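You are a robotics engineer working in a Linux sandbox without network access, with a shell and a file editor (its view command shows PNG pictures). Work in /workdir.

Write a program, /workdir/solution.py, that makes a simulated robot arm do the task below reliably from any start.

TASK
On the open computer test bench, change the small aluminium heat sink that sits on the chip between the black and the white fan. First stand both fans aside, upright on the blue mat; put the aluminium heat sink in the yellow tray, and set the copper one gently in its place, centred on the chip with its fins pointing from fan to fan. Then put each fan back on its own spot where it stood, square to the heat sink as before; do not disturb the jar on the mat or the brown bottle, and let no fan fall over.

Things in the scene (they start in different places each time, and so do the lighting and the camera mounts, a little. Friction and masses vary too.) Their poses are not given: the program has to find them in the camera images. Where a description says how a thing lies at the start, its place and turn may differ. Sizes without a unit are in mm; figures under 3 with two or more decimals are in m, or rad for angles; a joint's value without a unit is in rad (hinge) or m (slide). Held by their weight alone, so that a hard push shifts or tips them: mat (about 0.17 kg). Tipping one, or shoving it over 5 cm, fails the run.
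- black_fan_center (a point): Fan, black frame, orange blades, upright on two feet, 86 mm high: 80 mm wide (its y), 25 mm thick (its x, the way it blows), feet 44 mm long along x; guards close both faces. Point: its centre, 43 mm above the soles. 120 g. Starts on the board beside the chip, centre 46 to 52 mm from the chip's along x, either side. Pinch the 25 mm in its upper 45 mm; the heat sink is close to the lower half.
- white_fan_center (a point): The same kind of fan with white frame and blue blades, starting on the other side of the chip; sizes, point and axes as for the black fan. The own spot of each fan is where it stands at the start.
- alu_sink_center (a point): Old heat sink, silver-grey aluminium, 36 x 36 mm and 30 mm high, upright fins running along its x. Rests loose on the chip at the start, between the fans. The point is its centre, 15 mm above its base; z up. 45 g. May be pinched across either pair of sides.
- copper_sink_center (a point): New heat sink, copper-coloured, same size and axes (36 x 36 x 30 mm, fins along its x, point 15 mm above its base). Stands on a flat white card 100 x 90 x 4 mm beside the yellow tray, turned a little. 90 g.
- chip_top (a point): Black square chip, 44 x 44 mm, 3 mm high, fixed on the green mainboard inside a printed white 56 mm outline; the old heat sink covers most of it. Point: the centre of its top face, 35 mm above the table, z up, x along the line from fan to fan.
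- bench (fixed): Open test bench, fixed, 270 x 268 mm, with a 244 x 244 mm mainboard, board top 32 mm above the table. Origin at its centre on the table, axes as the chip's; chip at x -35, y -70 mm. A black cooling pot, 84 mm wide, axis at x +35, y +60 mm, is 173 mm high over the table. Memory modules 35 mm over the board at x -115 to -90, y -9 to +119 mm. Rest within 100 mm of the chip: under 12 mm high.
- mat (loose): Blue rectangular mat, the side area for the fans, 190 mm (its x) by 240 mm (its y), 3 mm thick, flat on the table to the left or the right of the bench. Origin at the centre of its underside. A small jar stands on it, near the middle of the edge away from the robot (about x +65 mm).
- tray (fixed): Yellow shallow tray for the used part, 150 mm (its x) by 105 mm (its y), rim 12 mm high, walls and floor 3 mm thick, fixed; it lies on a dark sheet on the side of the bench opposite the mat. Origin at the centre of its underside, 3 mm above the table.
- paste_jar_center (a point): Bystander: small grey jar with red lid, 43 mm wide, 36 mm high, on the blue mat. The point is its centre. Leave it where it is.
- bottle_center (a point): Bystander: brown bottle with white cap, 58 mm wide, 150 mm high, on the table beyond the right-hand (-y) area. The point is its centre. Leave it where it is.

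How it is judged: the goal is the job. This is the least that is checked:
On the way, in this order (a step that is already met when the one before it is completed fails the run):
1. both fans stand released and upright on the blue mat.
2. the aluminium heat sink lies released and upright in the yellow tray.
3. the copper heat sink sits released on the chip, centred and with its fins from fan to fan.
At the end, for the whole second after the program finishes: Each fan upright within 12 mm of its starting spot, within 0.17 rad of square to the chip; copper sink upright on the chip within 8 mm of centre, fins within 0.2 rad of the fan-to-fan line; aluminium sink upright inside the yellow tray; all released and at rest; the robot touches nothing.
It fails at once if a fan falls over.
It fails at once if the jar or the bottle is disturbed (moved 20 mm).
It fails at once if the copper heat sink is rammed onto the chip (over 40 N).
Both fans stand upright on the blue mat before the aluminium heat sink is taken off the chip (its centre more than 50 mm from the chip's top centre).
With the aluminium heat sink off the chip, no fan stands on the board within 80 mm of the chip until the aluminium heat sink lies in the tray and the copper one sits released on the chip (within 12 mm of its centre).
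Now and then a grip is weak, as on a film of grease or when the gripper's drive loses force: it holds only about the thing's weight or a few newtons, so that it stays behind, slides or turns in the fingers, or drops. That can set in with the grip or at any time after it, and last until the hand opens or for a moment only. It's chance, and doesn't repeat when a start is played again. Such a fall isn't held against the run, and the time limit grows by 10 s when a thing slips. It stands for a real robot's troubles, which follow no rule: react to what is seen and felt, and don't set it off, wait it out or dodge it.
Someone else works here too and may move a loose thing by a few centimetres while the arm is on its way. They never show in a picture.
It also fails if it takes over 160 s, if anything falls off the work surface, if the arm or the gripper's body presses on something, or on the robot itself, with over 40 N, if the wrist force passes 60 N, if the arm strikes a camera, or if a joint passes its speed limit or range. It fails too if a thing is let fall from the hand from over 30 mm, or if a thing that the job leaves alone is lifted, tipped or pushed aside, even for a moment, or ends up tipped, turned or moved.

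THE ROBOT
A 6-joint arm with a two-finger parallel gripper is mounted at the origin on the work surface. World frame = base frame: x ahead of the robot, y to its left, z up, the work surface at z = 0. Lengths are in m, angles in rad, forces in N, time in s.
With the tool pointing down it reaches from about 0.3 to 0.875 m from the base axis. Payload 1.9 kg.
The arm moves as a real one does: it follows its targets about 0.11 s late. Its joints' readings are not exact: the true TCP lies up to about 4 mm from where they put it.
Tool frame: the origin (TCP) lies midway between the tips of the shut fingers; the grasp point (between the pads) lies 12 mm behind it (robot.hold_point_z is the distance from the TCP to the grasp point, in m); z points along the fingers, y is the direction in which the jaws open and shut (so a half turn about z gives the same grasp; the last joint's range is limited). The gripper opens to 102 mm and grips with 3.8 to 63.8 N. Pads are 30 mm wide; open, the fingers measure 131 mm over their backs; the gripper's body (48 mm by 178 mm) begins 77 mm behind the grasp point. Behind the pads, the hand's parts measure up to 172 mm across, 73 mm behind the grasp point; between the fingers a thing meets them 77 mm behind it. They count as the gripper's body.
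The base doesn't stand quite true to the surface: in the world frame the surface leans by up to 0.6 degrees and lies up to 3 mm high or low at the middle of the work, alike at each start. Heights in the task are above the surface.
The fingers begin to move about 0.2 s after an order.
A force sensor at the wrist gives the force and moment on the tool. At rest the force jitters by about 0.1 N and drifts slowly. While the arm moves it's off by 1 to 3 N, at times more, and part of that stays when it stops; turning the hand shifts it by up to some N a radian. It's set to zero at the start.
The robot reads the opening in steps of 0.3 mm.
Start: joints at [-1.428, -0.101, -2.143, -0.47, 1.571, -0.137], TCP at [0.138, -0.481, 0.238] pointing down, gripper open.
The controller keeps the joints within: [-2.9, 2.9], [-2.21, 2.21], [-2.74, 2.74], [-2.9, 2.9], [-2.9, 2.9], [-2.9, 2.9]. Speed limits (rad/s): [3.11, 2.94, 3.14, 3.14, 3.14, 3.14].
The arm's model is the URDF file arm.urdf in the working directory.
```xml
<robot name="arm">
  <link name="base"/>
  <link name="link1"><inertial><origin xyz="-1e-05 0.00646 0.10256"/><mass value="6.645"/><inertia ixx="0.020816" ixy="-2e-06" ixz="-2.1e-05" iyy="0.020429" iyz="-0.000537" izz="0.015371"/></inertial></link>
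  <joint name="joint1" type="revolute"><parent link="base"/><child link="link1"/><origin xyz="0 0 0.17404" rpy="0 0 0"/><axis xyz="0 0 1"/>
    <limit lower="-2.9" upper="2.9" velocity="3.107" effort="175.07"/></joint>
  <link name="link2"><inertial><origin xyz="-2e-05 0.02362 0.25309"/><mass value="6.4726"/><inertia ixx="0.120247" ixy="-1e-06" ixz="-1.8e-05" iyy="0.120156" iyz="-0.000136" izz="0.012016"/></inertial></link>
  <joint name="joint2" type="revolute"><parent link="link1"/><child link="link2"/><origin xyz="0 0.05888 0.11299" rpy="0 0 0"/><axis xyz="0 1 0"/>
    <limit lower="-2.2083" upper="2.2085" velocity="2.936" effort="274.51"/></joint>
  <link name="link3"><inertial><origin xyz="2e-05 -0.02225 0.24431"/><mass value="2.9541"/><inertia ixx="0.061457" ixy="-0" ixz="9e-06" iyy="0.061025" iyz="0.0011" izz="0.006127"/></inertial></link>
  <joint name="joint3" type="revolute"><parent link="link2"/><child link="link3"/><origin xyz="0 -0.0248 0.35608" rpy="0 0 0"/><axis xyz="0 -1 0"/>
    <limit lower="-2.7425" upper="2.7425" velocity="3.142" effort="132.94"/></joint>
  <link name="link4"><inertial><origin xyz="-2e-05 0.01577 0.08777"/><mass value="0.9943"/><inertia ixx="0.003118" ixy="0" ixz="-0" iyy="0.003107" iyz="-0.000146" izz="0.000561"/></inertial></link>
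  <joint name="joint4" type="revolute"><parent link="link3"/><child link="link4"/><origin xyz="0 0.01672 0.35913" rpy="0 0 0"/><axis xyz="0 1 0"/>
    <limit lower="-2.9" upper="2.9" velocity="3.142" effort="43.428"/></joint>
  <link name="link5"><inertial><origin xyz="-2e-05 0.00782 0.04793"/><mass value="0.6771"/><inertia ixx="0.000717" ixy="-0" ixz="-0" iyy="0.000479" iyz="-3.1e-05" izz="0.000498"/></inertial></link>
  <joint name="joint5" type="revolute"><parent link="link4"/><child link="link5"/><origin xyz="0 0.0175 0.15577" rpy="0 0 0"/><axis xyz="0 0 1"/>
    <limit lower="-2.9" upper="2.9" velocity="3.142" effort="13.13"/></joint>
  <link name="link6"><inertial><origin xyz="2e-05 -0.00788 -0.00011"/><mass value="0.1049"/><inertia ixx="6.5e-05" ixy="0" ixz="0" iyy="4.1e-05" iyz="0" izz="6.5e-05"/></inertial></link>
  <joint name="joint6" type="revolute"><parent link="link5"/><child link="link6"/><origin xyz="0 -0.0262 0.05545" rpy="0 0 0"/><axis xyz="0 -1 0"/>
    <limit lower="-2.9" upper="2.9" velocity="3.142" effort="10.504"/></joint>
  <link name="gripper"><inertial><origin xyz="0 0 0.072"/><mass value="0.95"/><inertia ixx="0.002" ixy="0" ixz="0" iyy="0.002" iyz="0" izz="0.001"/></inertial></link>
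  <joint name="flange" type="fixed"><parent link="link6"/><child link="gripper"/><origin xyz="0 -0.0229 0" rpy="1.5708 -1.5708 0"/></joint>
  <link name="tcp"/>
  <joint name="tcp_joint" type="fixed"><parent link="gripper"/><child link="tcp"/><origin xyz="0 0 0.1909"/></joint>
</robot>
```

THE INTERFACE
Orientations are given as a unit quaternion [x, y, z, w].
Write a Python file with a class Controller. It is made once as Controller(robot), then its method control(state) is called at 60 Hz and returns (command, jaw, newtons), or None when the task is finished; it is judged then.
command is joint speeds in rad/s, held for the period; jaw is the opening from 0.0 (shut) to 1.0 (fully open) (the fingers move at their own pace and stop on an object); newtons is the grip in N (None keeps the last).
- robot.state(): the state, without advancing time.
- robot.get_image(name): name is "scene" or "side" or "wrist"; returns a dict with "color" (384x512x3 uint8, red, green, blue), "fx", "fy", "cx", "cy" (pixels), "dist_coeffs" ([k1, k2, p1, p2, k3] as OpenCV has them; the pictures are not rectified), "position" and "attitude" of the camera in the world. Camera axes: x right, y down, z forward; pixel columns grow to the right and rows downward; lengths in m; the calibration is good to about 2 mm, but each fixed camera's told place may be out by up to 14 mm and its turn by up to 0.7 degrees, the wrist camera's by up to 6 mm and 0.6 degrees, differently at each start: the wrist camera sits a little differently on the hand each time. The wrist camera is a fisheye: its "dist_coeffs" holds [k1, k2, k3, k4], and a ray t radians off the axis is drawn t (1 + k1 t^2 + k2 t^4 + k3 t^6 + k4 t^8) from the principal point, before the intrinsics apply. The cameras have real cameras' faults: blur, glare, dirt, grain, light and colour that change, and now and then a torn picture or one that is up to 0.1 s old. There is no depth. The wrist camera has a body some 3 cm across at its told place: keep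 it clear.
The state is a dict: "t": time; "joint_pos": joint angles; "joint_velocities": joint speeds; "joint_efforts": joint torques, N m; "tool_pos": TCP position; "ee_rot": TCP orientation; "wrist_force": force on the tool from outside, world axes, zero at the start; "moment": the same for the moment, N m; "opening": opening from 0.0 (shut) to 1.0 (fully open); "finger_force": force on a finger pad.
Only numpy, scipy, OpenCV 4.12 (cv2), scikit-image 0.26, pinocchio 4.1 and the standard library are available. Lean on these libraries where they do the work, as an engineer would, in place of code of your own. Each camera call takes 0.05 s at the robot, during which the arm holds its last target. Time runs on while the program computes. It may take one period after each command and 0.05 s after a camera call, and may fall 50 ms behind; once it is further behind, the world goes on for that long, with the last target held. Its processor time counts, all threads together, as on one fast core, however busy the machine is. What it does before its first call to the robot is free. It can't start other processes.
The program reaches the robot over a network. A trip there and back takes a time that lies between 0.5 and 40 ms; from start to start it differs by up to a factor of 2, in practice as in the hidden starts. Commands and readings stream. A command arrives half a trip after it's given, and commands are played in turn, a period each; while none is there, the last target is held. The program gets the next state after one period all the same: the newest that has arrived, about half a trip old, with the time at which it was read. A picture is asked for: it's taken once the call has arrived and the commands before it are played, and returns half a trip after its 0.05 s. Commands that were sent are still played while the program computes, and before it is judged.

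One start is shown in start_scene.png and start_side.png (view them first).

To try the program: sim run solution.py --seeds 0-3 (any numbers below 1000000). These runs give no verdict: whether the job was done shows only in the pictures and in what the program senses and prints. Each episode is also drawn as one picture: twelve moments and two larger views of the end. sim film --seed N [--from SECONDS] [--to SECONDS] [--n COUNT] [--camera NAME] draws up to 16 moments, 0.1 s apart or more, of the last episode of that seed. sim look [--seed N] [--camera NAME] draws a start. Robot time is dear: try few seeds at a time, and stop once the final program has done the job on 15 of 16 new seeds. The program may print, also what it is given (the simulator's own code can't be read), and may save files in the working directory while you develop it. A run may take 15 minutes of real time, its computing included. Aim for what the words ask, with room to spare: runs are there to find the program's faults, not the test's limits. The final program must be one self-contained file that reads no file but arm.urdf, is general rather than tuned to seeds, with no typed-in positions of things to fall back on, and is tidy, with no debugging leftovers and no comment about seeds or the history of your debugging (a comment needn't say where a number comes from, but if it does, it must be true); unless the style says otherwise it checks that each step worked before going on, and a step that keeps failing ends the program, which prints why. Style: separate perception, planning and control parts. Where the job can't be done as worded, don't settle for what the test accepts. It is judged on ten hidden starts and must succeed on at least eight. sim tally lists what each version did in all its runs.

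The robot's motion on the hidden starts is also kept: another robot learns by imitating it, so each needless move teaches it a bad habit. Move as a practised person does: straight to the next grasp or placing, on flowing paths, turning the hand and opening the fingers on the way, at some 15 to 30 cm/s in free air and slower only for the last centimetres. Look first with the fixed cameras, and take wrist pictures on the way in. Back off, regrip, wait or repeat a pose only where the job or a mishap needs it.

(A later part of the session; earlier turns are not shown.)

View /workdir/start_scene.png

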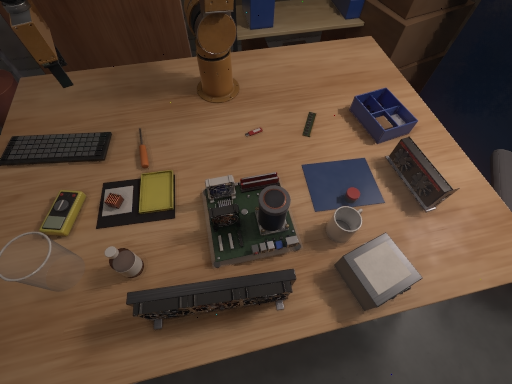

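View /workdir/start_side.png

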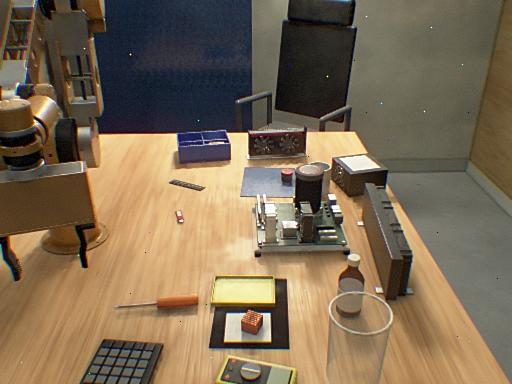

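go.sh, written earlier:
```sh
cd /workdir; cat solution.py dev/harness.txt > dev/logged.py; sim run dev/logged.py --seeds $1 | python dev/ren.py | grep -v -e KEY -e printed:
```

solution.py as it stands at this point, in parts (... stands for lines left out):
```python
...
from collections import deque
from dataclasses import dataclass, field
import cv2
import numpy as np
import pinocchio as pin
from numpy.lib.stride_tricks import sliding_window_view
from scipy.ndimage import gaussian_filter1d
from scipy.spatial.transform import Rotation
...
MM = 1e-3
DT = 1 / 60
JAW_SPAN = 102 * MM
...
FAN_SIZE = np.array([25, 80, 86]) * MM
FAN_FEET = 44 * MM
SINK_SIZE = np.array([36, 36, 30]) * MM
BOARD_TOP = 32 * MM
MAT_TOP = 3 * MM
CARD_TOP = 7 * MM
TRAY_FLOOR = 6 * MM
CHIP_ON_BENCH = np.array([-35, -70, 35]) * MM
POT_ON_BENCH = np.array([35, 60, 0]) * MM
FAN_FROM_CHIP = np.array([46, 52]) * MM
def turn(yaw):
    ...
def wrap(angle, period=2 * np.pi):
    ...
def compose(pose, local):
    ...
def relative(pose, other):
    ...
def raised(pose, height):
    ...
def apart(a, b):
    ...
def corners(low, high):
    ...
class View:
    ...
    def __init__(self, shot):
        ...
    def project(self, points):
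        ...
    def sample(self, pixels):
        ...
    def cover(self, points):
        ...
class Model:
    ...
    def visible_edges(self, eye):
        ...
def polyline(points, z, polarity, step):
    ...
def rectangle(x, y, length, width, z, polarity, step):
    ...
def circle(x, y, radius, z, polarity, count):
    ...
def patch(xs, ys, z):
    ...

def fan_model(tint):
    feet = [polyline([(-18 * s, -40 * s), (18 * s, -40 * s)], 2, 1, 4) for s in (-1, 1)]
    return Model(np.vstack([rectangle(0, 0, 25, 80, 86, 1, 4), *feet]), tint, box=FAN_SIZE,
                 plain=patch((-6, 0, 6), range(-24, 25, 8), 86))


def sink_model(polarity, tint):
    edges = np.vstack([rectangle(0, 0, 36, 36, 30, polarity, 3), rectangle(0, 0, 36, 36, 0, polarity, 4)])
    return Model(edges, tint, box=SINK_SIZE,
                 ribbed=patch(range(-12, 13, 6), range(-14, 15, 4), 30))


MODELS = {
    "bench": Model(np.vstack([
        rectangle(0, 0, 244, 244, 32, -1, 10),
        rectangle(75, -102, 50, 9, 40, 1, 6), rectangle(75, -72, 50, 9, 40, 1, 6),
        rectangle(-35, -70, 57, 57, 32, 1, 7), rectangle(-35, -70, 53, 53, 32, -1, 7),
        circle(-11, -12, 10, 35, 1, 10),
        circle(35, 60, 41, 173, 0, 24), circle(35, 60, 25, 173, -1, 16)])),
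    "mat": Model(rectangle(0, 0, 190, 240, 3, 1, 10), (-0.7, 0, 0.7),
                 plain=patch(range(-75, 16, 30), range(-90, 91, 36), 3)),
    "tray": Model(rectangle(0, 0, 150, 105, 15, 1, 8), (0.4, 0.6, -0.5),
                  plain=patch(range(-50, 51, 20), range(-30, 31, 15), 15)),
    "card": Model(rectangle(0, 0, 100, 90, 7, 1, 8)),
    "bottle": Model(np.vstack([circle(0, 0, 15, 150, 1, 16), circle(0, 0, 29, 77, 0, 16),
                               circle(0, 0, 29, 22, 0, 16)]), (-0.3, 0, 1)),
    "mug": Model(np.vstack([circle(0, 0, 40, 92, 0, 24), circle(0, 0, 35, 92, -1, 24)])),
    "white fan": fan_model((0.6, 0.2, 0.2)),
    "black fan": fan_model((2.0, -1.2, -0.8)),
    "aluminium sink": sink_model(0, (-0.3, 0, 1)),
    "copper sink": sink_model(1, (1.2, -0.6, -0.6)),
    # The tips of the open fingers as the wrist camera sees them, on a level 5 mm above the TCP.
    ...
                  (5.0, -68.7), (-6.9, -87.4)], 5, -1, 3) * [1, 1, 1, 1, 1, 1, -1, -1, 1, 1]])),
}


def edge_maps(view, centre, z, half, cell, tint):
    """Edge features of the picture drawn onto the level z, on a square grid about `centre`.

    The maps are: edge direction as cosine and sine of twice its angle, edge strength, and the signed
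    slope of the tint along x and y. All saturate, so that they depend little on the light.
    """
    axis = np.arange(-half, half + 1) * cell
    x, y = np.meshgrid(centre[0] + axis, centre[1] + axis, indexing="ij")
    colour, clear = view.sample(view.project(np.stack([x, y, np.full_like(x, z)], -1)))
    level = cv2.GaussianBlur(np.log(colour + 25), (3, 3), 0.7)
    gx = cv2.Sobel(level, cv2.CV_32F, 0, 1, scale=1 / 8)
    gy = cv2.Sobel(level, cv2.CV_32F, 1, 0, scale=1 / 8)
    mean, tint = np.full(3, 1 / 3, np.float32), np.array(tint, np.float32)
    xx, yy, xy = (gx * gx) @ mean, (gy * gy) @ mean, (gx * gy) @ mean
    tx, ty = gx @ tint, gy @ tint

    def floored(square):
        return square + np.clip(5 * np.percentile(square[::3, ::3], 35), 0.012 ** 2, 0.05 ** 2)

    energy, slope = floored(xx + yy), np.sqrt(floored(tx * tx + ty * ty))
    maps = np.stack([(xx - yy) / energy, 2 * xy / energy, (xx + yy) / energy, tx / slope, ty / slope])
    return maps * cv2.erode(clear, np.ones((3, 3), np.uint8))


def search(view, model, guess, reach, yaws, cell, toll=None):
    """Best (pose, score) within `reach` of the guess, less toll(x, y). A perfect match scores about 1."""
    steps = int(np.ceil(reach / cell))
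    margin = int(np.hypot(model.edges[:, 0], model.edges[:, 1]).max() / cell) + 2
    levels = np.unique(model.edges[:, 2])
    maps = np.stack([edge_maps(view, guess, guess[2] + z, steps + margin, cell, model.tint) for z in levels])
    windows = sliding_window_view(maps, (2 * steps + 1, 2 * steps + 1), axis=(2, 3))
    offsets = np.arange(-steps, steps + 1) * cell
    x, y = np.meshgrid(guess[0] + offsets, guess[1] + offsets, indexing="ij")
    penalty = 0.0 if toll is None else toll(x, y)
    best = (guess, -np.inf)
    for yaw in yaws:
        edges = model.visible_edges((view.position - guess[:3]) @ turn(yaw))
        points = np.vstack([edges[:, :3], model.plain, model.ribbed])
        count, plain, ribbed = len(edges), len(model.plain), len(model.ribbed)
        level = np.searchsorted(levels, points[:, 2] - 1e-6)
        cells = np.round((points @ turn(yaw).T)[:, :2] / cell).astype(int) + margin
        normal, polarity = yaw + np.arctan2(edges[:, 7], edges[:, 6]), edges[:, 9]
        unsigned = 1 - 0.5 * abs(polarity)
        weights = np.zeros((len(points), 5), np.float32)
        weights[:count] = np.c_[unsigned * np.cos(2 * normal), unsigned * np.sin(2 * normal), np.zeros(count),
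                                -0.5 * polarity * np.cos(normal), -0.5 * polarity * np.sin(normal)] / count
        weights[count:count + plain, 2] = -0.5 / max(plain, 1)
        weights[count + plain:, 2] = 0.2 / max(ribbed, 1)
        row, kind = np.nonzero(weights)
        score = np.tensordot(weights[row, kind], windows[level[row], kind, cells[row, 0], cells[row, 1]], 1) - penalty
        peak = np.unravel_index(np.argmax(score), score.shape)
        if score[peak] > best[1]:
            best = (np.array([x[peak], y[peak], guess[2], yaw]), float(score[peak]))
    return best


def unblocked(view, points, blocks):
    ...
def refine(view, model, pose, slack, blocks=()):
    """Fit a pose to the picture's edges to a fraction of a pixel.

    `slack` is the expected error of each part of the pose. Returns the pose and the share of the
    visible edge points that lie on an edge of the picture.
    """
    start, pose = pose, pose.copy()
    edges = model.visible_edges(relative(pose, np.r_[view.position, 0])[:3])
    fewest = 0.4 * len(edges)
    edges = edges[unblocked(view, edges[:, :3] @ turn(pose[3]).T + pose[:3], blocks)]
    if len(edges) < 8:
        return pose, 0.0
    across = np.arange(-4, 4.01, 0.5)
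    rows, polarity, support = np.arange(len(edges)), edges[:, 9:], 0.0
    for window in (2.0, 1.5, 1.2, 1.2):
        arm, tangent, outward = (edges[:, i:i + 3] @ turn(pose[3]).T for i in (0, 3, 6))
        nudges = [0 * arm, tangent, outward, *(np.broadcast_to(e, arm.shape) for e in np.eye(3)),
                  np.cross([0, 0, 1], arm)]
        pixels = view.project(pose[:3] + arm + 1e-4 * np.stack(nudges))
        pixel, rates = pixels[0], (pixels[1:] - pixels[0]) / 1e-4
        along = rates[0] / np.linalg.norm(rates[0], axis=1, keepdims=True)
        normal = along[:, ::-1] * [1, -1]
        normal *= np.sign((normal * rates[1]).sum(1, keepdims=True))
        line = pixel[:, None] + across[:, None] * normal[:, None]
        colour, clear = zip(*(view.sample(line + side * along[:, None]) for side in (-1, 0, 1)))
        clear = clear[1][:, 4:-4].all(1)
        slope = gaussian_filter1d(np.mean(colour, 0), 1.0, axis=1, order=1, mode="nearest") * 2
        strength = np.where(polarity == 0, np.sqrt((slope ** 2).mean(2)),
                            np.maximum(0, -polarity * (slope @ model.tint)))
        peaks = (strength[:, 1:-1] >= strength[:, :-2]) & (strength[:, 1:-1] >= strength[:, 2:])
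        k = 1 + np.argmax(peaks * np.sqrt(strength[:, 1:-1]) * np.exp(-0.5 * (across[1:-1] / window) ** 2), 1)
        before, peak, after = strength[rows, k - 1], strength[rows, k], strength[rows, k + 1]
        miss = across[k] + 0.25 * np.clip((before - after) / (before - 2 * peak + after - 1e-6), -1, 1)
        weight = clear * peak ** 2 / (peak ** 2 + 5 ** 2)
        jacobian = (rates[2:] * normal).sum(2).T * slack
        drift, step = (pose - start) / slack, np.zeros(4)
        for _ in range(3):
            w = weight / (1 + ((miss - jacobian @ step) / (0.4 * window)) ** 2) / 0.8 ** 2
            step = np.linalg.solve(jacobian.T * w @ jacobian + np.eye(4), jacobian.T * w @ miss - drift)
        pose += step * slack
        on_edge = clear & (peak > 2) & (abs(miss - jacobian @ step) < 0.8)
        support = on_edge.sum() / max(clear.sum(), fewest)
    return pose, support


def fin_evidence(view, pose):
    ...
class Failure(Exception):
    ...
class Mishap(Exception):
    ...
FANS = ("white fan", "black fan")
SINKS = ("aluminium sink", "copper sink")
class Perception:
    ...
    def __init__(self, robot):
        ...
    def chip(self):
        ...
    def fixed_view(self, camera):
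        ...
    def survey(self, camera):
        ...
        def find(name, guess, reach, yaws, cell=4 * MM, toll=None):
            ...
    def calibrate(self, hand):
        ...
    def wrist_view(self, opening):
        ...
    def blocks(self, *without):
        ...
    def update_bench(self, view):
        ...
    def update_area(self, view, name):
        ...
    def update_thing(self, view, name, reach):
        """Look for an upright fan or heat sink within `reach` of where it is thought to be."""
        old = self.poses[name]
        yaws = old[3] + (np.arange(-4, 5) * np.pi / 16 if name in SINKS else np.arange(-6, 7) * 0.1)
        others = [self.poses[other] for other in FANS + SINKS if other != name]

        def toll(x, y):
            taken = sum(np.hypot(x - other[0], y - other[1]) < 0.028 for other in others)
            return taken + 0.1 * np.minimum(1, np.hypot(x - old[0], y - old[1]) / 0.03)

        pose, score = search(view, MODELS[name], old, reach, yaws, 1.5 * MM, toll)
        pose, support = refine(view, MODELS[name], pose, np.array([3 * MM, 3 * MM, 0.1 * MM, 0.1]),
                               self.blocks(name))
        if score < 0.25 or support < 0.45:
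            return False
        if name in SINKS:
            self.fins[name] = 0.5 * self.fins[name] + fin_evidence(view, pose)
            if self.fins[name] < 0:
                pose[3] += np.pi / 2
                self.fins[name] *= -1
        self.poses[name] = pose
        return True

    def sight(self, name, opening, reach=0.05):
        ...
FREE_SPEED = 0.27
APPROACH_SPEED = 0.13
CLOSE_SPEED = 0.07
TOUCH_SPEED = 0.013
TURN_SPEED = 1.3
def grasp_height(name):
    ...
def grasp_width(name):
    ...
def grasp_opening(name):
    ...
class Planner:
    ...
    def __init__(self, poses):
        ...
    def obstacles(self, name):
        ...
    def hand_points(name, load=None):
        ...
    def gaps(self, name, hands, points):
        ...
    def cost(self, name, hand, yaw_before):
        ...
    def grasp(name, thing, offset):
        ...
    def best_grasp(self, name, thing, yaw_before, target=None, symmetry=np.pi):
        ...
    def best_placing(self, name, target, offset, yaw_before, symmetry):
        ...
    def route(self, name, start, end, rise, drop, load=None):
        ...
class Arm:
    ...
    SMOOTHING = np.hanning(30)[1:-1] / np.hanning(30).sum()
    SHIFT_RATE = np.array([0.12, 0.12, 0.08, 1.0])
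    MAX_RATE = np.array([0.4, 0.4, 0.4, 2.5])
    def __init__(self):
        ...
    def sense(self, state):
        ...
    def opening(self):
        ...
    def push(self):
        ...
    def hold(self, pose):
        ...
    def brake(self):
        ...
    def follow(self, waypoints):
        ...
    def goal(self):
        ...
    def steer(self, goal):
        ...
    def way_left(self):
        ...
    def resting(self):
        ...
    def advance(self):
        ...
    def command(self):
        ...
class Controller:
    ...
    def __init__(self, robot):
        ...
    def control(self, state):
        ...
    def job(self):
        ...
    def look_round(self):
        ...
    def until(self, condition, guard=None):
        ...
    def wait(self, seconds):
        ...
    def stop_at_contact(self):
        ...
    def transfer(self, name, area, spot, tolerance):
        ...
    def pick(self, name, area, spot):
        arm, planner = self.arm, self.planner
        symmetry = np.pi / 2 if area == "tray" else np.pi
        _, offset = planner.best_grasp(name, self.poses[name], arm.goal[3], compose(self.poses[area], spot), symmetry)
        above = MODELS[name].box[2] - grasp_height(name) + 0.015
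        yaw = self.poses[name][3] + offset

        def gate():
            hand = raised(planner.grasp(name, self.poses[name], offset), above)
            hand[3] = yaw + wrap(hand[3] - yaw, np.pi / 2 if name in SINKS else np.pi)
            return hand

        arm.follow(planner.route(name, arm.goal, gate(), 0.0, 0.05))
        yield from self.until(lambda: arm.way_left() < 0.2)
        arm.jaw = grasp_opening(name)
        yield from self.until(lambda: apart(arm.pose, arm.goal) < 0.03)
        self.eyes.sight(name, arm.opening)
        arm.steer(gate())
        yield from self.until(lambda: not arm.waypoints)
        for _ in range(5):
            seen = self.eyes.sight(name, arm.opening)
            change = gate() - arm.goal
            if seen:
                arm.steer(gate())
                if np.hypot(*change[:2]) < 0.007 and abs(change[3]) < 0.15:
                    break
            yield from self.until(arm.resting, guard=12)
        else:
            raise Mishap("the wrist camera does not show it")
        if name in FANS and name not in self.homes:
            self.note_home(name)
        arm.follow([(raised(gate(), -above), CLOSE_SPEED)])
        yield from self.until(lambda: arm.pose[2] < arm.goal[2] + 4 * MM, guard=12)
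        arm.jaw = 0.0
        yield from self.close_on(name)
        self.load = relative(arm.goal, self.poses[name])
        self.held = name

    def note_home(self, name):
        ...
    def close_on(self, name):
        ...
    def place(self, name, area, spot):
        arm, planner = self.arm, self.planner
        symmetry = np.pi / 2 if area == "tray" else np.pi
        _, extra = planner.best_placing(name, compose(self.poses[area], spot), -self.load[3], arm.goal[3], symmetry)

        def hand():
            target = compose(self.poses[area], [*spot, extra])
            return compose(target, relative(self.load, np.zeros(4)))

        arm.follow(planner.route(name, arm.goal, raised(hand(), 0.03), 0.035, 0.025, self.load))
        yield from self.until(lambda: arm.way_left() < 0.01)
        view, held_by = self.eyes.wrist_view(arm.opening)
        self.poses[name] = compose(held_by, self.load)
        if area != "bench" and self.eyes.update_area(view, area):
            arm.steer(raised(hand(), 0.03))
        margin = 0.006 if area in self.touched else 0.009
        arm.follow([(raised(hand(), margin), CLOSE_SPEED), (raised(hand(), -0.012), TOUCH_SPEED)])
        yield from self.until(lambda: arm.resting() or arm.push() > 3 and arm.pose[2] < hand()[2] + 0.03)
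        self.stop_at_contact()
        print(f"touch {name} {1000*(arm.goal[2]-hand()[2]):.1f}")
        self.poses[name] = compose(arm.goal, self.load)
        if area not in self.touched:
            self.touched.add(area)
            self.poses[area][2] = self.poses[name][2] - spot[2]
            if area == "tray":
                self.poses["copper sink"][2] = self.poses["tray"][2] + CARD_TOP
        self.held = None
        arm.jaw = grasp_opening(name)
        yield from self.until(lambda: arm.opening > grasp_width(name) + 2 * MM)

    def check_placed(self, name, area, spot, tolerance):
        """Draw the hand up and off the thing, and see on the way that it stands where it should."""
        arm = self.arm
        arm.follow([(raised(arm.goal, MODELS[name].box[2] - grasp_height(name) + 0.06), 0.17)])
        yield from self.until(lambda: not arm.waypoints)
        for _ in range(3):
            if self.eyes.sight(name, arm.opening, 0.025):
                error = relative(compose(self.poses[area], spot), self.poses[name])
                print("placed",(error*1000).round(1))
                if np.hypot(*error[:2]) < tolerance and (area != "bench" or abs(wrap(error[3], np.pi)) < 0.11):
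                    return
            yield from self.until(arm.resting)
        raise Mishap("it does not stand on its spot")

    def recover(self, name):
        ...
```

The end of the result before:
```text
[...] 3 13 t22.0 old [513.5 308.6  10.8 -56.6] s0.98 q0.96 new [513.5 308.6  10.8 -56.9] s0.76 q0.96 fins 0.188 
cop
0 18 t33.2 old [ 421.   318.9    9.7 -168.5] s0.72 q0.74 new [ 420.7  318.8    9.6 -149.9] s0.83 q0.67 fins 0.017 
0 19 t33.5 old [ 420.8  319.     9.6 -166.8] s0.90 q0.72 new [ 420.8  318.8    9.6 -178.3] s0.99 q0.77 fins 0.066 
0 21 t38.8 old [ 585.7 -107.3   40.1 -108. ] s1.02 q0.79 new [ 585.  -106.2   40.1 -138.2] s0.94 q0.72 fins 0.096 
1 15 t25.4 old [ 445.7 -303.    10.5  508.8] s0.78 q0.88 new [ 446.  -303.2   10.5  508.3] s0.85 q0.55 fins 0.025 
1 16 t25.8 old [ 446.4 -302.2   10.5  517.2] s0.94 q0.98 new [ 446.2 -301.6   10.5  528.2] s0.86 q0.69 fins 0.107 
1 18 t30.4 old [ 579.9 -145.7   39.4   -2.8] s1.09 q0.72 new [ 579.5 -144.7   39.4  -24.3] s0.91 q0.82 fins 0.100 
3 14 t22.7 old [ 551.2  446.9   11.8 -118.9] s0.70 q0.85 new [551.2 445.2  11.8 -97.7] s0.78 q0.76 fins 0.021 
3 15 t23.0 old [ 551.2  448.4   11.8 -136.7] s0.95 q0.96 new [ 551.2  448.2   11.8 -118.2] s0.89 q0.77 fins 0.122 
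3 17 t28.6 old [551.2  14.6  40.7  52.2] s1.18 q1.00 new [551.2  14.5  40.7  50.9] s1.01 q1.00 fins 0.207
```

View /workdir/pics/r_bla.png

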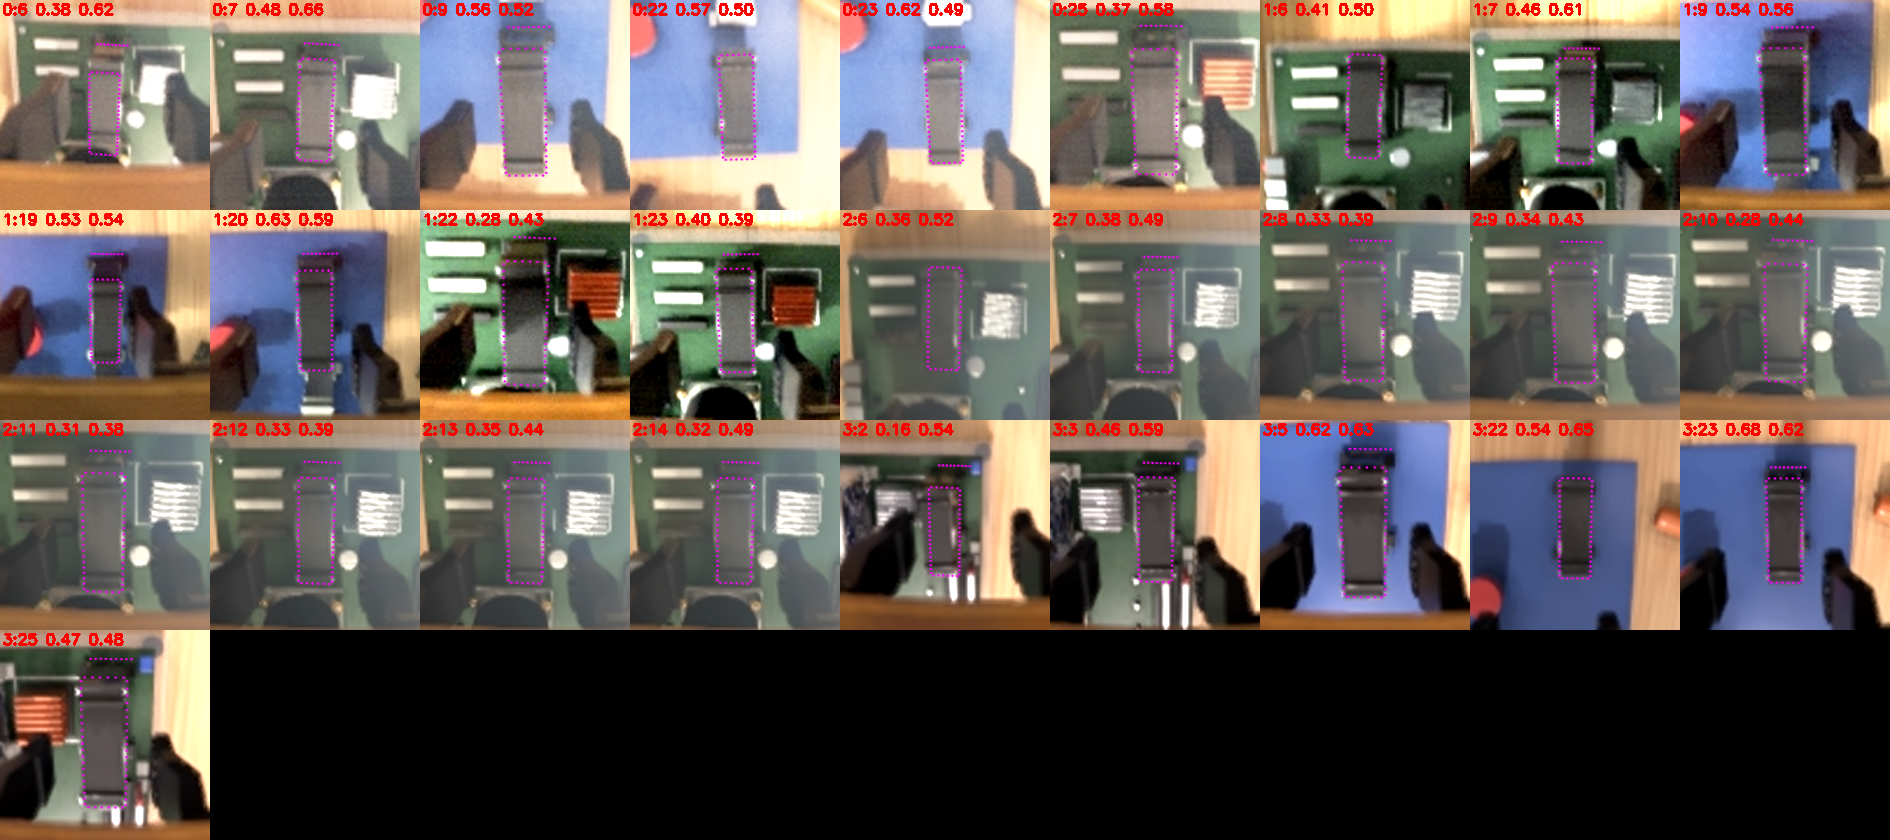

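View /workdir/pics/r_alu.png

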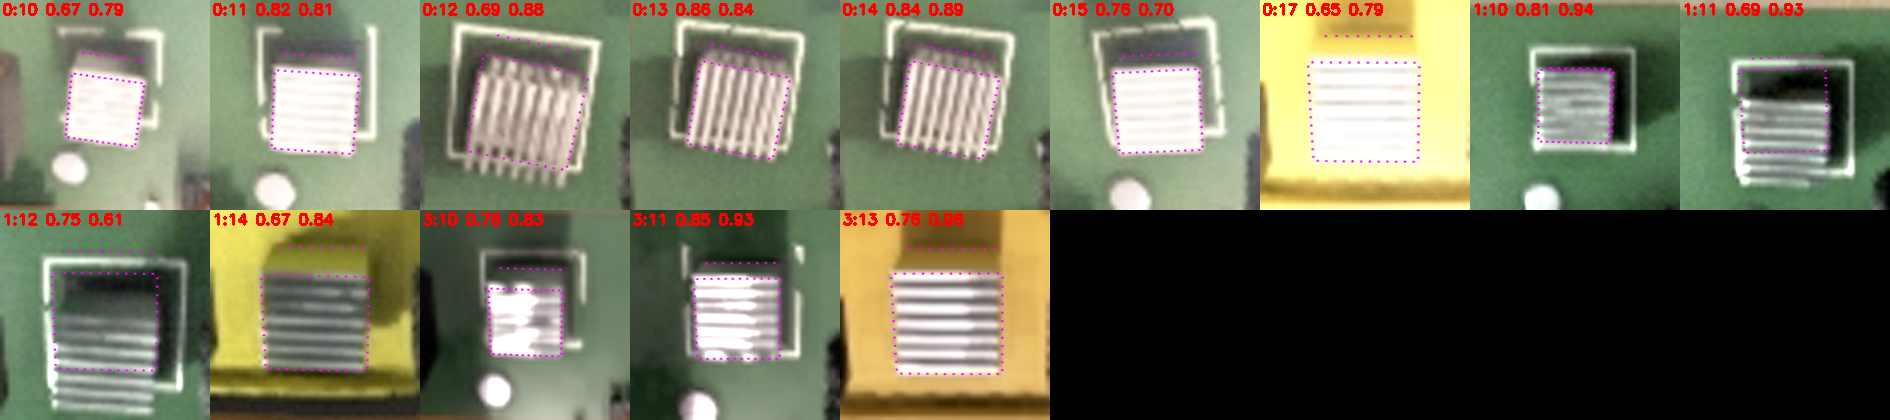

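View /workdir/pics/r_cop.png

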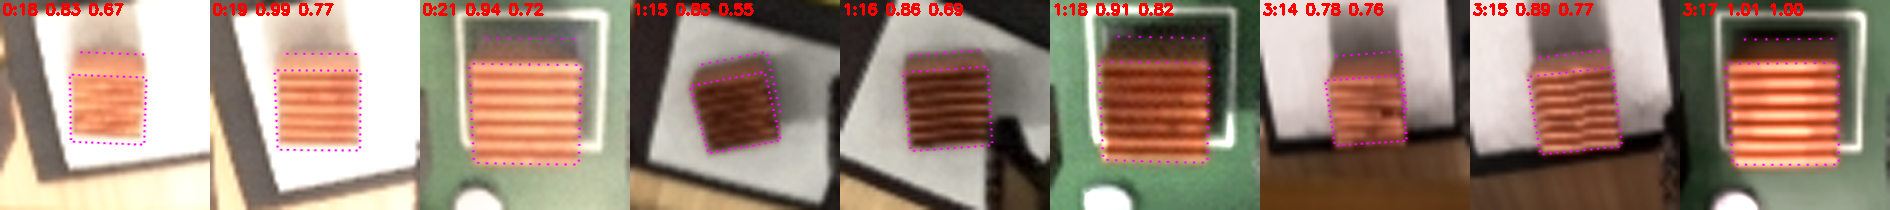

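```bash
cd /workdir; python - <<'E'
s=open('solution.py').read()
def R(a,b):
    global s
    assert s.count(a)==1,(s.count(a),a); s=s.replace(a,b)
R('''        strength = np.where(polarity == 0, np.sqrt((slope ** 2).mean(2)),
                            np.maximum(0, -polarity * (slope @ model.tint)))
''','''        strength = np.sqrt((slope ** 2).mean(2)) * (polarity * (slope @ model.tint) < 1)
''')
R('''    return Model(np.vstack([rectangle(0, 0, 25, 80, 86, 1, 4), *feet]), tint, box=FAN_SIZE,
                 plain=patch((-6, 0, 6), range(-24, 25, 8), 86))''','''    grooves = [polyline([(-10, y), (10, y)], 86, 0, 7) for y in (-30.2, -27.6, 27.6, 30.2)]
    return Model(np.vstack([rectangle(0, 0, 25, 80, 86, 1, 4), *feet, *grooves]), tint, box=FAN_SIZE,
                 plain=patch((-6, 0, 6), range(-21, 22, 7), 86))''')
R('''def sink_model(polarity, tint):
    edges = np.vstack([rectangle(0, 0, 36, 36, 30, polarity, 3), rectangle(0, 0, 36, 36, 0, polarity, 4)])
''','''def sink_model(tint):
    edges = np.vstack([rectangle(0, 0, 36, 36, 30, 1, 3), rectangle(0, 0, 36, 36, 0, 1, 7)])
''')
R("patch(range(-12, 13, 6), range(-14, 15, 4), 30)","patch(range(-15, 16, 5), range(-15, 16, 5), 30)")
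R("sink_model(0, (-0.3, 0, 1))","sink_model((0.3, -0.4, 0.9))");R("sink_model(1, (1.2","sink_model((1.2")
R('''    maps = np.stack([(xx - yy) / energy, 2 * xy / energy, (xx + yy) / energy, tx / slope, ty / slope])
''','''    shade = cv2.blur(level @ tint, (3, 3))
    shade = np.tanh((shade - cv2.blur(shade, (45, 45))) / (shade.std() + 0.02))
    maps = np.stack([(xx - yy) / energy, 2 * xy / energy, (xx + yy) / energy, tx / slope, ty / slope, shade])
''')
R('''edge strength, and the signed
    slope of the tint along x and y. All saturate, so that they depend little on the light.''','''edge strength, the signed slope
    of the tint along x and y, and the tint against its surroundings. All saturate, so that they
    depend little on the light.''')
R("np.zeros((len(points), 5), np.float32)","np.zeros((len(points), 6), np.float32)")
R('''        weights[:count] = np.c_[unsigned * np.cos(2 * normal), unsigned * np.sin(2 * normal), np.zeros(count),
                                -0.5''','''        weights[:count, :5] = np.c_[unsigned * np.cos(2 * normal), unsigned * np.sin(2 * normal), np.zeros(count),
                                    -0.5''')
R("weights[count + plain:, 2] = 0.2 / max(ribbed, 1)","weights[count + plain:, 5] = 0.5 / max(ribbed, 1)")
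R("0.1 * np.minimum(1, np.hypot(x - old[0], y - old[1]) / 0.03)","0.1 * np.minimum(1, np.hypot(x - old[0], y - old[1]) / 0.015)")
open('solution.py','w').write(s)
E
for n in bla alu cop whi; do echo $n; python dev/replay.py $n 0 1 2 3 | cut -d' ' -f1,2,3,4- | sed 's/old.*new//'; done
```

View /workdir/pics/r_bla.png

```text
bla
0 6 t9.7  [ 636.  -112.9   36.7 -156.1] s0.44 q0.70 fins 0.000 
0 7 t10.0  [ 635.9 -112.5   36.7 -164.7] s0.49 q0.81 fins 0.000 
0 9 t15.2  [ 503.9 -299.     7.5   25.5] s0.59 q0.73 fins 0.000 
0 22 t39.9  [ 505.1 -296.2    7.5   28.7] s0.53 q0.70 fins 0.000 
0 23 t40.2  [ 504.6 -298.3    7.5   25.1] s0.68 q0.85 fins 0.000 
0 25 t45.1  [ 636.4 -111.6   37.3 -137. ] s0.48 q0.64 fins 0.000 
1 6 t10.8  [ 628.4 -145.6   35.4 -103.5] s0.40 q0.55 fins 0.000 
1 7 t11.1  [ 628.2 -147.5   35.4  -75.8] s0.47 q0.74 fins 0.000 
1 9 t17.2  [516.9 192.9   5.2 -79.5] s0.51 q0.88 fins 0.000 
1 19 t31.9  [516.1 190.9   5.2 -88. ] s0.51 q0.61 fins 0.000 
1 20 t32.3  [515.9 189.4   5.2 -71.4] s0.60 q0.73 fins 0.000 
1 22 t38.3  [ 626.4 -147.4   36.3    7.2] s0.28 q0.69 fins 0.000 
1 23 t38.7  [ 625.9 -143.9   36.3    0.6] s0.41 q0.75 fins 0.000 
2 6 t10.8  [ 591.2  -52.    35.4 -109.7] s0.30 q0.58 fins 0.000 
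2 7 t11.2  [ 592.4  -49.8   35.4 -118.2] s0.36 q0.79 fins 0.000 
2 8 t11.6  [592.1 -48.8  35.4 -75.1] s0.33 q0.59 fins 0.000 
2 9 t11.6  [ 591.9  -51.8   35.4 -109.4] s0.34 q0.58 fins 0.000 
2 10 t11.6  [ 592.2  -49.5   35.4 -132.8] s0.29 q0.64 fins 0.000 
2 11 t11.6  [ 591.7  -51.6   35.4 -120.8] s0.32 q0.64 fins 0.000 
2 12 t12.7  [ 591.9  -51.8   35.4 -113.8] s0.33 q0.71 fins 0.000 
2 13 t12.7  [ 592.   -50.4   35.4 -116.7] s0.36 q0.75 fins 0.000 
2 14 t12.7  [ 592.3  -50.1   35.4 -130.8] s0.33 q0.74 fins 0.000 
3 2 t2.7  [498.2  11.8  37.2  52.5] s0.24 q0.53 fins 0.000 FAIL
3 3 t3.0  [500.2  15.4  37.2  35.2] s0.50 q0.78 fins 0.000 
3 5 t8.4  [ 522.4 -288.6    9.5   72.6] s0.66 q0.78 fins 0.000 
3 22 t36.1  [ 522.5 -288.5    9.5   70.2] s0.56 q0.89 fins 0.000 
3 23 t36.4  [ 522.4 -286.4    9.5   74.7] s0.74 q0.88 fins 0.000 
3 25 t41.6  [499.2  11.9  37.8  29.5] s0.53 q0.73 fins 0.000 
alu
0 10 t16.2  [ 585.4 -102.    39.7 -212. ] s1.18 q0.75 fins 0.004 
0 11 t16.5  [  585.4  -102.3    39.7 -1787.8] s1.30 q0.75 fins -0.011 
0 12 t19.9  [  584.1  -102.3    39.7 -3352.1] s1.09 q0.89 fins 0.065 
0 13 t24.1  [  584.1  -102.5    39.7 -3350.7] s1.25 q0.91 fins 0.110 
0 14 t24.1  [  584.1  -102.6    39.7 -3348.7] s1.25 q0.92 fins 0.109 
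0 15 t27.0  [  585.2  -102.2    39.7 -3348. ] s1.26 q0.72 fins 0.013 
0 17 t32.5  [  386.7   195.8     8.7 -3140.2] s1.17 q0.77 fins 0.028 
1 10 t18.7  [ 581.3 -143.5   38.4  -47.6] s1.10 q0.74 fins 0.032 
1 11 t19.1  [ 584.7 -142.4   38.4    1.2] s0.85 q0.55 fins 0.061 
1 12 t19.6  [ 583.3 -142.4   38.4    1.9] s0.87 q0.62 fins 0.089 
1 14 t24.7  [ 422.5 -407.7    9.5   25.4] s0.89 q0.91 fins 0.111 
3 10 t16.2  [552.1  16.6  40.2  35.5] s1.13 q0.69 fins 0.010 
3 11 t16.5  [552.   13.4  40.2  37.7] s1.20 q0.92 fins 0.103 
3 13 t22.0  [513.5 308.6  10.8 -57.5] s1.16 q0.98 fins 0.185 
cop
0 18 t33.2  [ 421.   319.2    9.6 -170.3] s1.06 q0.75 fins 0.020 
0 19 t33.5  [ 421.   319.5    9.6 -166.1] s1.28 q0.72 fins 0.066 
0 21 t38.8  [ 585.7 -107.3   40.1 -110. ] s1.25 q0.81 fins 0.092 
1 15 t25.4  [ 445.6 -303.    10.5  510. ] s1.18 q0.81 fins 0.025 
1 16 t25.8  [ 446.3 -301.9   10.5  512.4] s1.15 q0.82 fins 0.107 
1 18 t30.4  [ 579.9 -145.8   39.4   -3.5] s1.26 q0.70 fins 0.103 
3 14 t22.7  [ 551.2  447.3   11.8 -126.5] s0.96 q0.86 fins 0.027 
3 15 t23.0  [ 551.2  448.4   11.8 -138.3] s1.17 q0.94 fins 0.121 
3 17 t28.6  [551.2  14.6  40.7  51.1] s1.30 q1.00 fins 0.206 
whi
0 2 t2.4  [ 534.9 -102.5   36.7 -121.9] s0.39 q0.70 fins 0.000 
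0 3 t2.8  [ 536.1 -102.7   36.7 -137.5] s0.73 q0.59 fins 0.000 
0 5 t8.2  [ 506.  -408.3    8.9   27.7] s0.79 q0.78 fins 0.000 
0 26 t46.5  [ 505.9 -410.1    8.9   37.6] s0.71 q0.41 fins 0.000 FAIL
0 27 t46.9  [ 506.2 -408.3    8.9   21.8] s0.74 q0.73 fins 0.000 
0 29 t52.0  [ 535.5 -103.6   37.4 -120.1] s0.77 q0.60 fins 0.000 
1 2 t2.3  [ 530.4 -145.7   35.4   -8.3] s0.63 q0.92 fins 0.000 
1 3 t2.7  [ 531.5 -146.    35.5  -28.5] s0.83 q0.96 fins 0.000 
1 5 t8.8  [526.7 306.    5.8 -88.8] s0.44 q0.90 fins 0.000 
1 24 t40.6  [527.3 306.    5.8 -86.9] s0.69 q0.85 fins 0.000 
1 25 t41.0  [526.8 306.2   5.8 -87.6] s0.80 q0.95 fins 0.000 
1 27 t46.8  [ 531.9 -147.2   36.2   -1.1] s0.76 q0.90 fins 0.000 
2 2 t2.5  [ 489.8  -38.    35.4 -131.3] s0.71 q0.93 fins 0.000 
2 3 t2.9  [ 490.9  -38.1   35.4 -144.3] s0.88 q0.92 fins 0.000 
2 5 t8.9  [507.6 408.3   6.3 -40.6] s0.86 q0.90 fins 0.000 
3 6 t9.8  [597.9  17.7  37.2  14.2] s0.77 q0.88 fins 0.000 
3 7 t10.2  [598.2  17.9  37.2   3.8] s0.82 q0.89 fins 0.000 
3 9 t15.2  [ 516.5 -176.     8.3   63.2] s0.74 q0.82 fins 0.000 
3 18 t29.5  [ 516.7 -175.6    8.3   63.6] s0.76 q0.89 fins 0.000 
3 19 t29.9  [ 516.7 -174.9    8.3   68. ] s0.83 q0.95 fins 0.000 
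3 21 t34.7  [598.   16.9  37.8  38.1] s0.74 q0.84 fins 0.000
```

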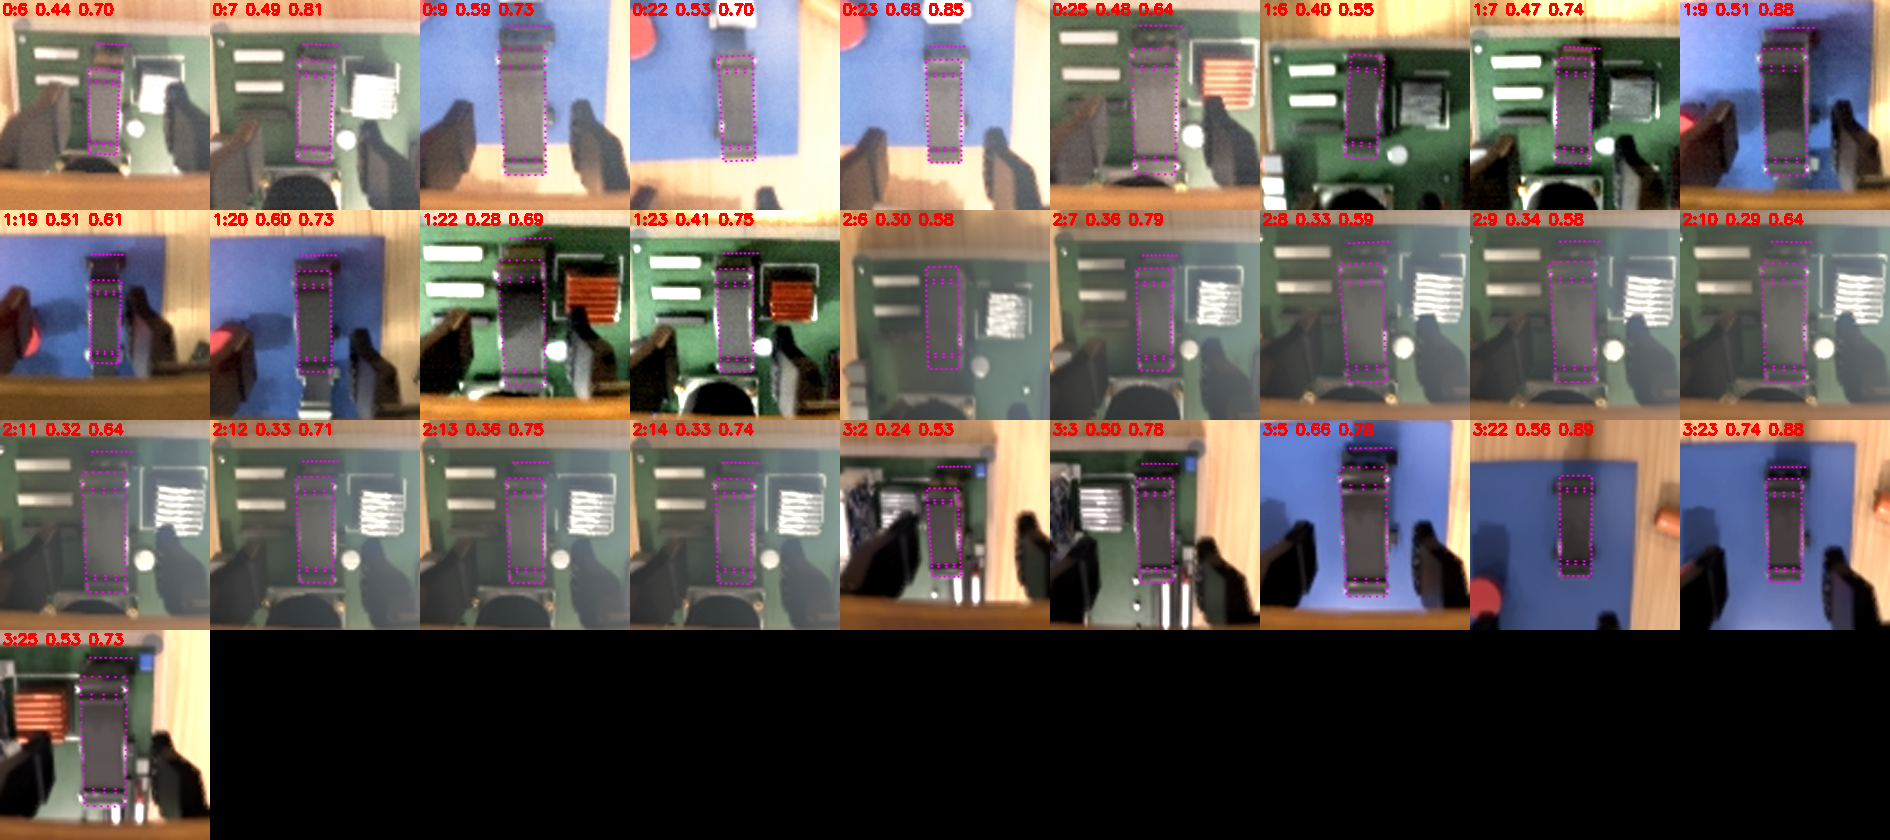

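```bash
cd /workdir; python - <<'E'
s=open('solution.py').read()
def R(a,b):
    global s
    assert s.count(a)==1,(s.count(a),a); s=s.replace(a,b)
R("if score < 0.25 or support < 0.45:","if score < (0.55 if name in SINKS else 0.2) or score + support < 0.75:")
R('''        self.load = relative(arm.goal, self.poses[name])
''','''        x, _, z, yaw = relative(arm.goal, self.poses[name])
        self.load = np.array([x, 0, z, yaw - wrap(yaw, np.pi / 2)])
''')
R('''                print("placed",(error*1000).round(1))\n''','')
R('''        print(f"touch {name} {1000*(arm.goal[2]-hand()[2]):.1f}")\n''','''        self.tz = 1000*(arm.goal[2]-hand()[2])\n''')
R('''                if np.hypot(*error[:2]) < tolerance and''','''                print(f"   {self.arm.state['t']:.1f} {name} touch {self.tz:.1f} err {error[0]*1e3:.1f} {error[1]*1e3:.1f} {wrap(error[3],np.pi):.2f}")
                if np.hypot(*error[:2]) < tolerance and''')
open('solution.py','w').write(s)
E
cat > dev/ev.py <<'E'
import sys,pickle,numpy as np
for s in sys.argv[1:]:
    L,P,*_=pickle.load(open(f'/workdir/data/run_{s}.pkl','rb'))
    h=L[:,18]>0; st=np.flatnonzero(np.diff(h.astype(int))==1)+1; en=np.flatnonzero(np.diff(np.r_[h,0].astype(int))==-1)
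    txt=f'seed {s} pics {len(P)} dt0 {P[2]["t"]:.1f}:'
    for a,b in zip(st,en):
        f=L[a:b,15]; o=L[a:b,14]*1e3
        txt+=f' [{L[a,0]:.1f}-{L[b,0]:.1f}'+(f' FF {f.min():.1f}..{f.max():.1f} o {o.min():.1f}..{o.max():.1f}' if np.ptp(f)>1.5 or np.ptp(o)>.7 else '')+']'
    print(txt)
    for i,p in enumerate(P[3:],3):
        for n,pose,sc,q in p['fits']:
            if n in p['before'] and np.hypot(*(pose-p['before'][n])[:2])>.009: print(f'    jump pic {i} t{p["t"]:.1f} {n} {((pose-p["before"][n])*1e3).round(0)} s{sc:.2f} q{q:.2f}')
E
bash dev/go.sh 4-11 | grep -v picture:; python dev/ev.py 4 5 6 7 8 9 10 11
```

```text
seed 4: ran (46.85 s, 0.12 s of it while the program computed)
  peaks (forces smoothed over 0.04 s; joint_speed as a share of its limit): {'wrist_N': 16.15, 'joint_speed': 0.28}
       8.7 black fan touch -0.4 err -0.4 -1.2 0.01
       17.1 white fan touch -1.0 err -0.2 -0.3 0.00
       24.0 aluminium sink touch 2.0 err 0.5 -0.2 0.02
       29.4 copper sink touch 1.5 err 0.8 -2.6 0.02
       37.1 white fan touch 1.1 err -0.1 -0.4 0.01
       45.1 black fan touch 1.3 err -1.3 -2.7 -0.00
    Done.
    end at 45.5
seed 5: ran (43.88 s, 0.14 s of it while the program computed)
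  peaks (forces smoothed over 0.04 s; joint_speed as a share of its limit): {'wrist_N': 12.51, 'joint_speed': 0.27}
       8.3 white fan touch 1.2 err 0.0 -1.5 -0.01
       15.3 black fan touch -1.2 err -0.6 -1.7 0.02
       22.2 aluminium sink touch 0.0 err 0.7 0.3 0.02
       28.4 copper sink touch 5.6 err 0.5 -1.1 0.01
       35.1 black fan touch 0.6 err -1.2 1.8 0.02
       42.1 white fan touch 0.7 err 0.1 -1.4 0.00
    Done.
    end at 42.6
seed 6: ran (57.22 s, 0.15 s of it while the program computed)
  peaks (forces smoothed over 0.04 s; joint_speed as a share of its limit): {'wrist_N': 21.69, 'joint_speed': 0.7}
       9.2 white fan touch -0.3 err 0.1 -0.3 0.00
       18.0 black fan touch -0.9 err -0.2 -3.5 -0.02
       24.6 aluminium sink touch -0.4 err 0.7 -1.8 -0.00
       32.7 copper sink touch -0.5 err -6.2 0.7 -0.01
       33.2 copper sink touch -0.5 err -6.6 -0.5 -0.01
       33.2 copper sink touch -0.5 err -6.3 -0.4 0.00
    33.2 s, copper sink: it does not stand on its spot
    39.3 s, copper sink: the fingers did not close firmly on it
    45.2 s, copper sink: the fingers did not close firmly on it
    49.8 s, copper sink: the fingers did not close firmly on it
    54.4 s, copper sink: the fingers did not close firmly on it
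    Stopping: the copper sink could not be moved to the bench: the fingers did not close firmly on it
    end at 55.8
seed 7: ran (46.78 s, 0.14 s of it while the program computed)
  peaks (forces smoothed over 0.04 s; joint_speed as a share of its limit): {'wrist_N': 13.38, 'joint_speed': 0.26}
       8.7 black fan touch -0.4 err -0.1 -2.4 0.00
       16.9 white fan touch -0.6 err -0.0 -0.5 0.01
       23.2 aluminium sink touch 0.6 err -0.1 -0.7 -0.00
       29.3 copper sink touch -6.2 err 0.2 1.2 0.01
       37.1 white fan touch 0.8 err -0.1 -1.1 0.00
       45.0 black fan touch 0.7 err -0.5 -1.0 -0.03
    Done.
    end at 45.5
seed 8: ran (44.18 s, 0.12 s of it while the program computed)
  peaks (forces smoothed over 0.04 s; joint_speed as a share of its limit): {'wrist_N': 12.05, 'joint_speed': 0.26}
       8.3 black fan touch 1.4 err -0.5 -0.2 -0.01
       15.3 white fan touch -1.2 err -0.2 -0.3 -0.00
       22.2 aluminium sink touch -0.5 err 0.4 0.3 -0.01
       28.9 copper sink touch -0.4 err -0.5 -0.1 -0.01
       35.3 white fan touch -0.3 err -0.1 -1.6 -0.01
       42.4 black fan touch -0.5 err -2.0 -1.3 -0.01
    Done.
    end at 42.9
seed 9: ran (43.86 s, 0.09 s of it while the program computed)
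  peaks (forces smoothed over 0.04 s; joint_speed as a share of its limit): {'wrist_N': 8.98, 'joint_speed': 0.22}
       8.2 white fan touch 1.1 err 0.0 -1.1 -0.01
       15.1 black fan touch -1.2 err -0.1 -0.9 0.01
       22.1 aluminium sink touch -0.7 err 0.8 0.5 0.01
       28.9 copper sink touch 0.2 err 0.0 1.6 0.00
       35.1 black fan touch 0.3 err -0.4 0.2 -0.01
       42.1 white fan touch 0.1 err -0.0 -1.6 0.01
    Done.
    end at 42.5
seed 10: ran (47.86 s, 0.09 s of it while the program computed)
  peaks (forces smoothed over 0.04 s; joint_speed as a share of its limit): {'wrist_N': 12.04, 'joint_speed': 0.4}
       9.2 black fan touch 1.1 err -0.8 -3.4 -0.00
       16.7 white fan touch -1.2 err -0.3 -0.3 0.01
       23.5 aluminium sink touch -1.9 err 0.6 6.6 0.01
       32.9 copper sink touch 1.0 err -0.2 -4.4 0.01
       39.3 white fan touch 1.3 err -0.3 -1.4 0.00
       46.1 black fan touch 1.2 err -1.8 -0.6 -0.01
    Done.
    end at 46.5
seed 11: ran (48.58 s, 0.09 s of it while the program computed)
  peaks (forces smoothed over 0.04 s; joint_speed as a share of its limit): {'wrist_N': 11.43, 'joint_speed': 0.28}
       8.8 black fan touch -0.1 err -1.2 -3.3 0.02
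       17.1 white fan touch -0.8 err 0.0 0.0 0.00
       24.3 aluminium sink touch -9.7 err 1.1 8.2 -0.02
       31.0 copper sink touch -10.5 err 0.6 4.4 0.01
       38.9 white fan touch 0.6 err -0.1 -0.9 -0.00
       46.8 black fan touch 0.6 err -1.3 -0.1 -0.02
    Done.
    end at 47.3
8 run
seed 4 pics 26 dt0 2.3: [4.1-7.9] [12.5-16.2] [20.2-23.3] [26.2-28.7] [32.7-36.3] [40.9-44.3]
    jump pic 14 t24.7 copper sink [ -15.   -9.    0. -132.] s1.08 q0.85
seed 5 pics 27 dt0 2.6: [4.4-7.5] [11.6-14.5] [17.9-21.5] [24.4-27.6 FF 8.0..20.0 o 35.9..35.9] [31.2-33.9] [38.4-41.3]
seed 6 pics 34 dt0 2.8: [4.6-8.3] [13.4-17.1] [21.1-23.9] [26.9-32.0]
seed 7 pics 26 dt0 2.3: [4.0-7.8] [12.4-16.1] [20.0-22.4] [25.4-28.6 FF 11.0..20.0 o 35.9..35.9] [32.7-36.3] [40.8-44.2]
seed 8 pics 26 dt0 2.5: [4.2-7.5] [11.6-14.4] [17.9-21.4] [24.3-28.1] [31.7-34.4] [38.5-41.6]
    jump pic 14 t22.8 copper sink [-7. 10.  0. 44.] s1.10 q0.91
seed 9 pics 26 dt0 2.5: [4.3-7.4] [11.4-14.3] [17.6-21.4] [24.3-28.1] [31.6-34.3] [38.4-41.3]
seed 10 pics 29 dt0 2.7: [5.1-8.4] [12.3-15.9] [19.2-22.8] [28.4-32.1] [35.9-38.5] [42.4-45.3]
    jump pic 3 t3.0 black fan [ 2. 27.  0. 46.] s0.34 q0.75
    jump pic 5 t7.0 mat [ 2. 24. -0.  8.] s0.33 q0.93
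    jump pic 7 t10.6 white fan [-0. 28.  0. 46.] s0.47 q0.87
    jump pic 11 t17.6 aluminium sink [  2.  27.  -0. -32.] s0.95 q0.85
    jump pic 13 t21.1 tray [ 0. 25. -0.  6.] s0.31 q0.93
    jump pic 15 t25.0 copper sink [ -15.   35.    0. -174.] s0.51 q0.71
    jump pic 16 t25.8 copper sink [-25.  51.  -0. -68.] s1.18 q0.66
seed 11 pics 26 dt0 2.4: [4.2-7.9] [12.5-16.2] [20.2-23.6 FF 6.8..20.0 o 35.9..35.9] [26.6-30.3] [34.4-38.0] [42.6-46.0]
```

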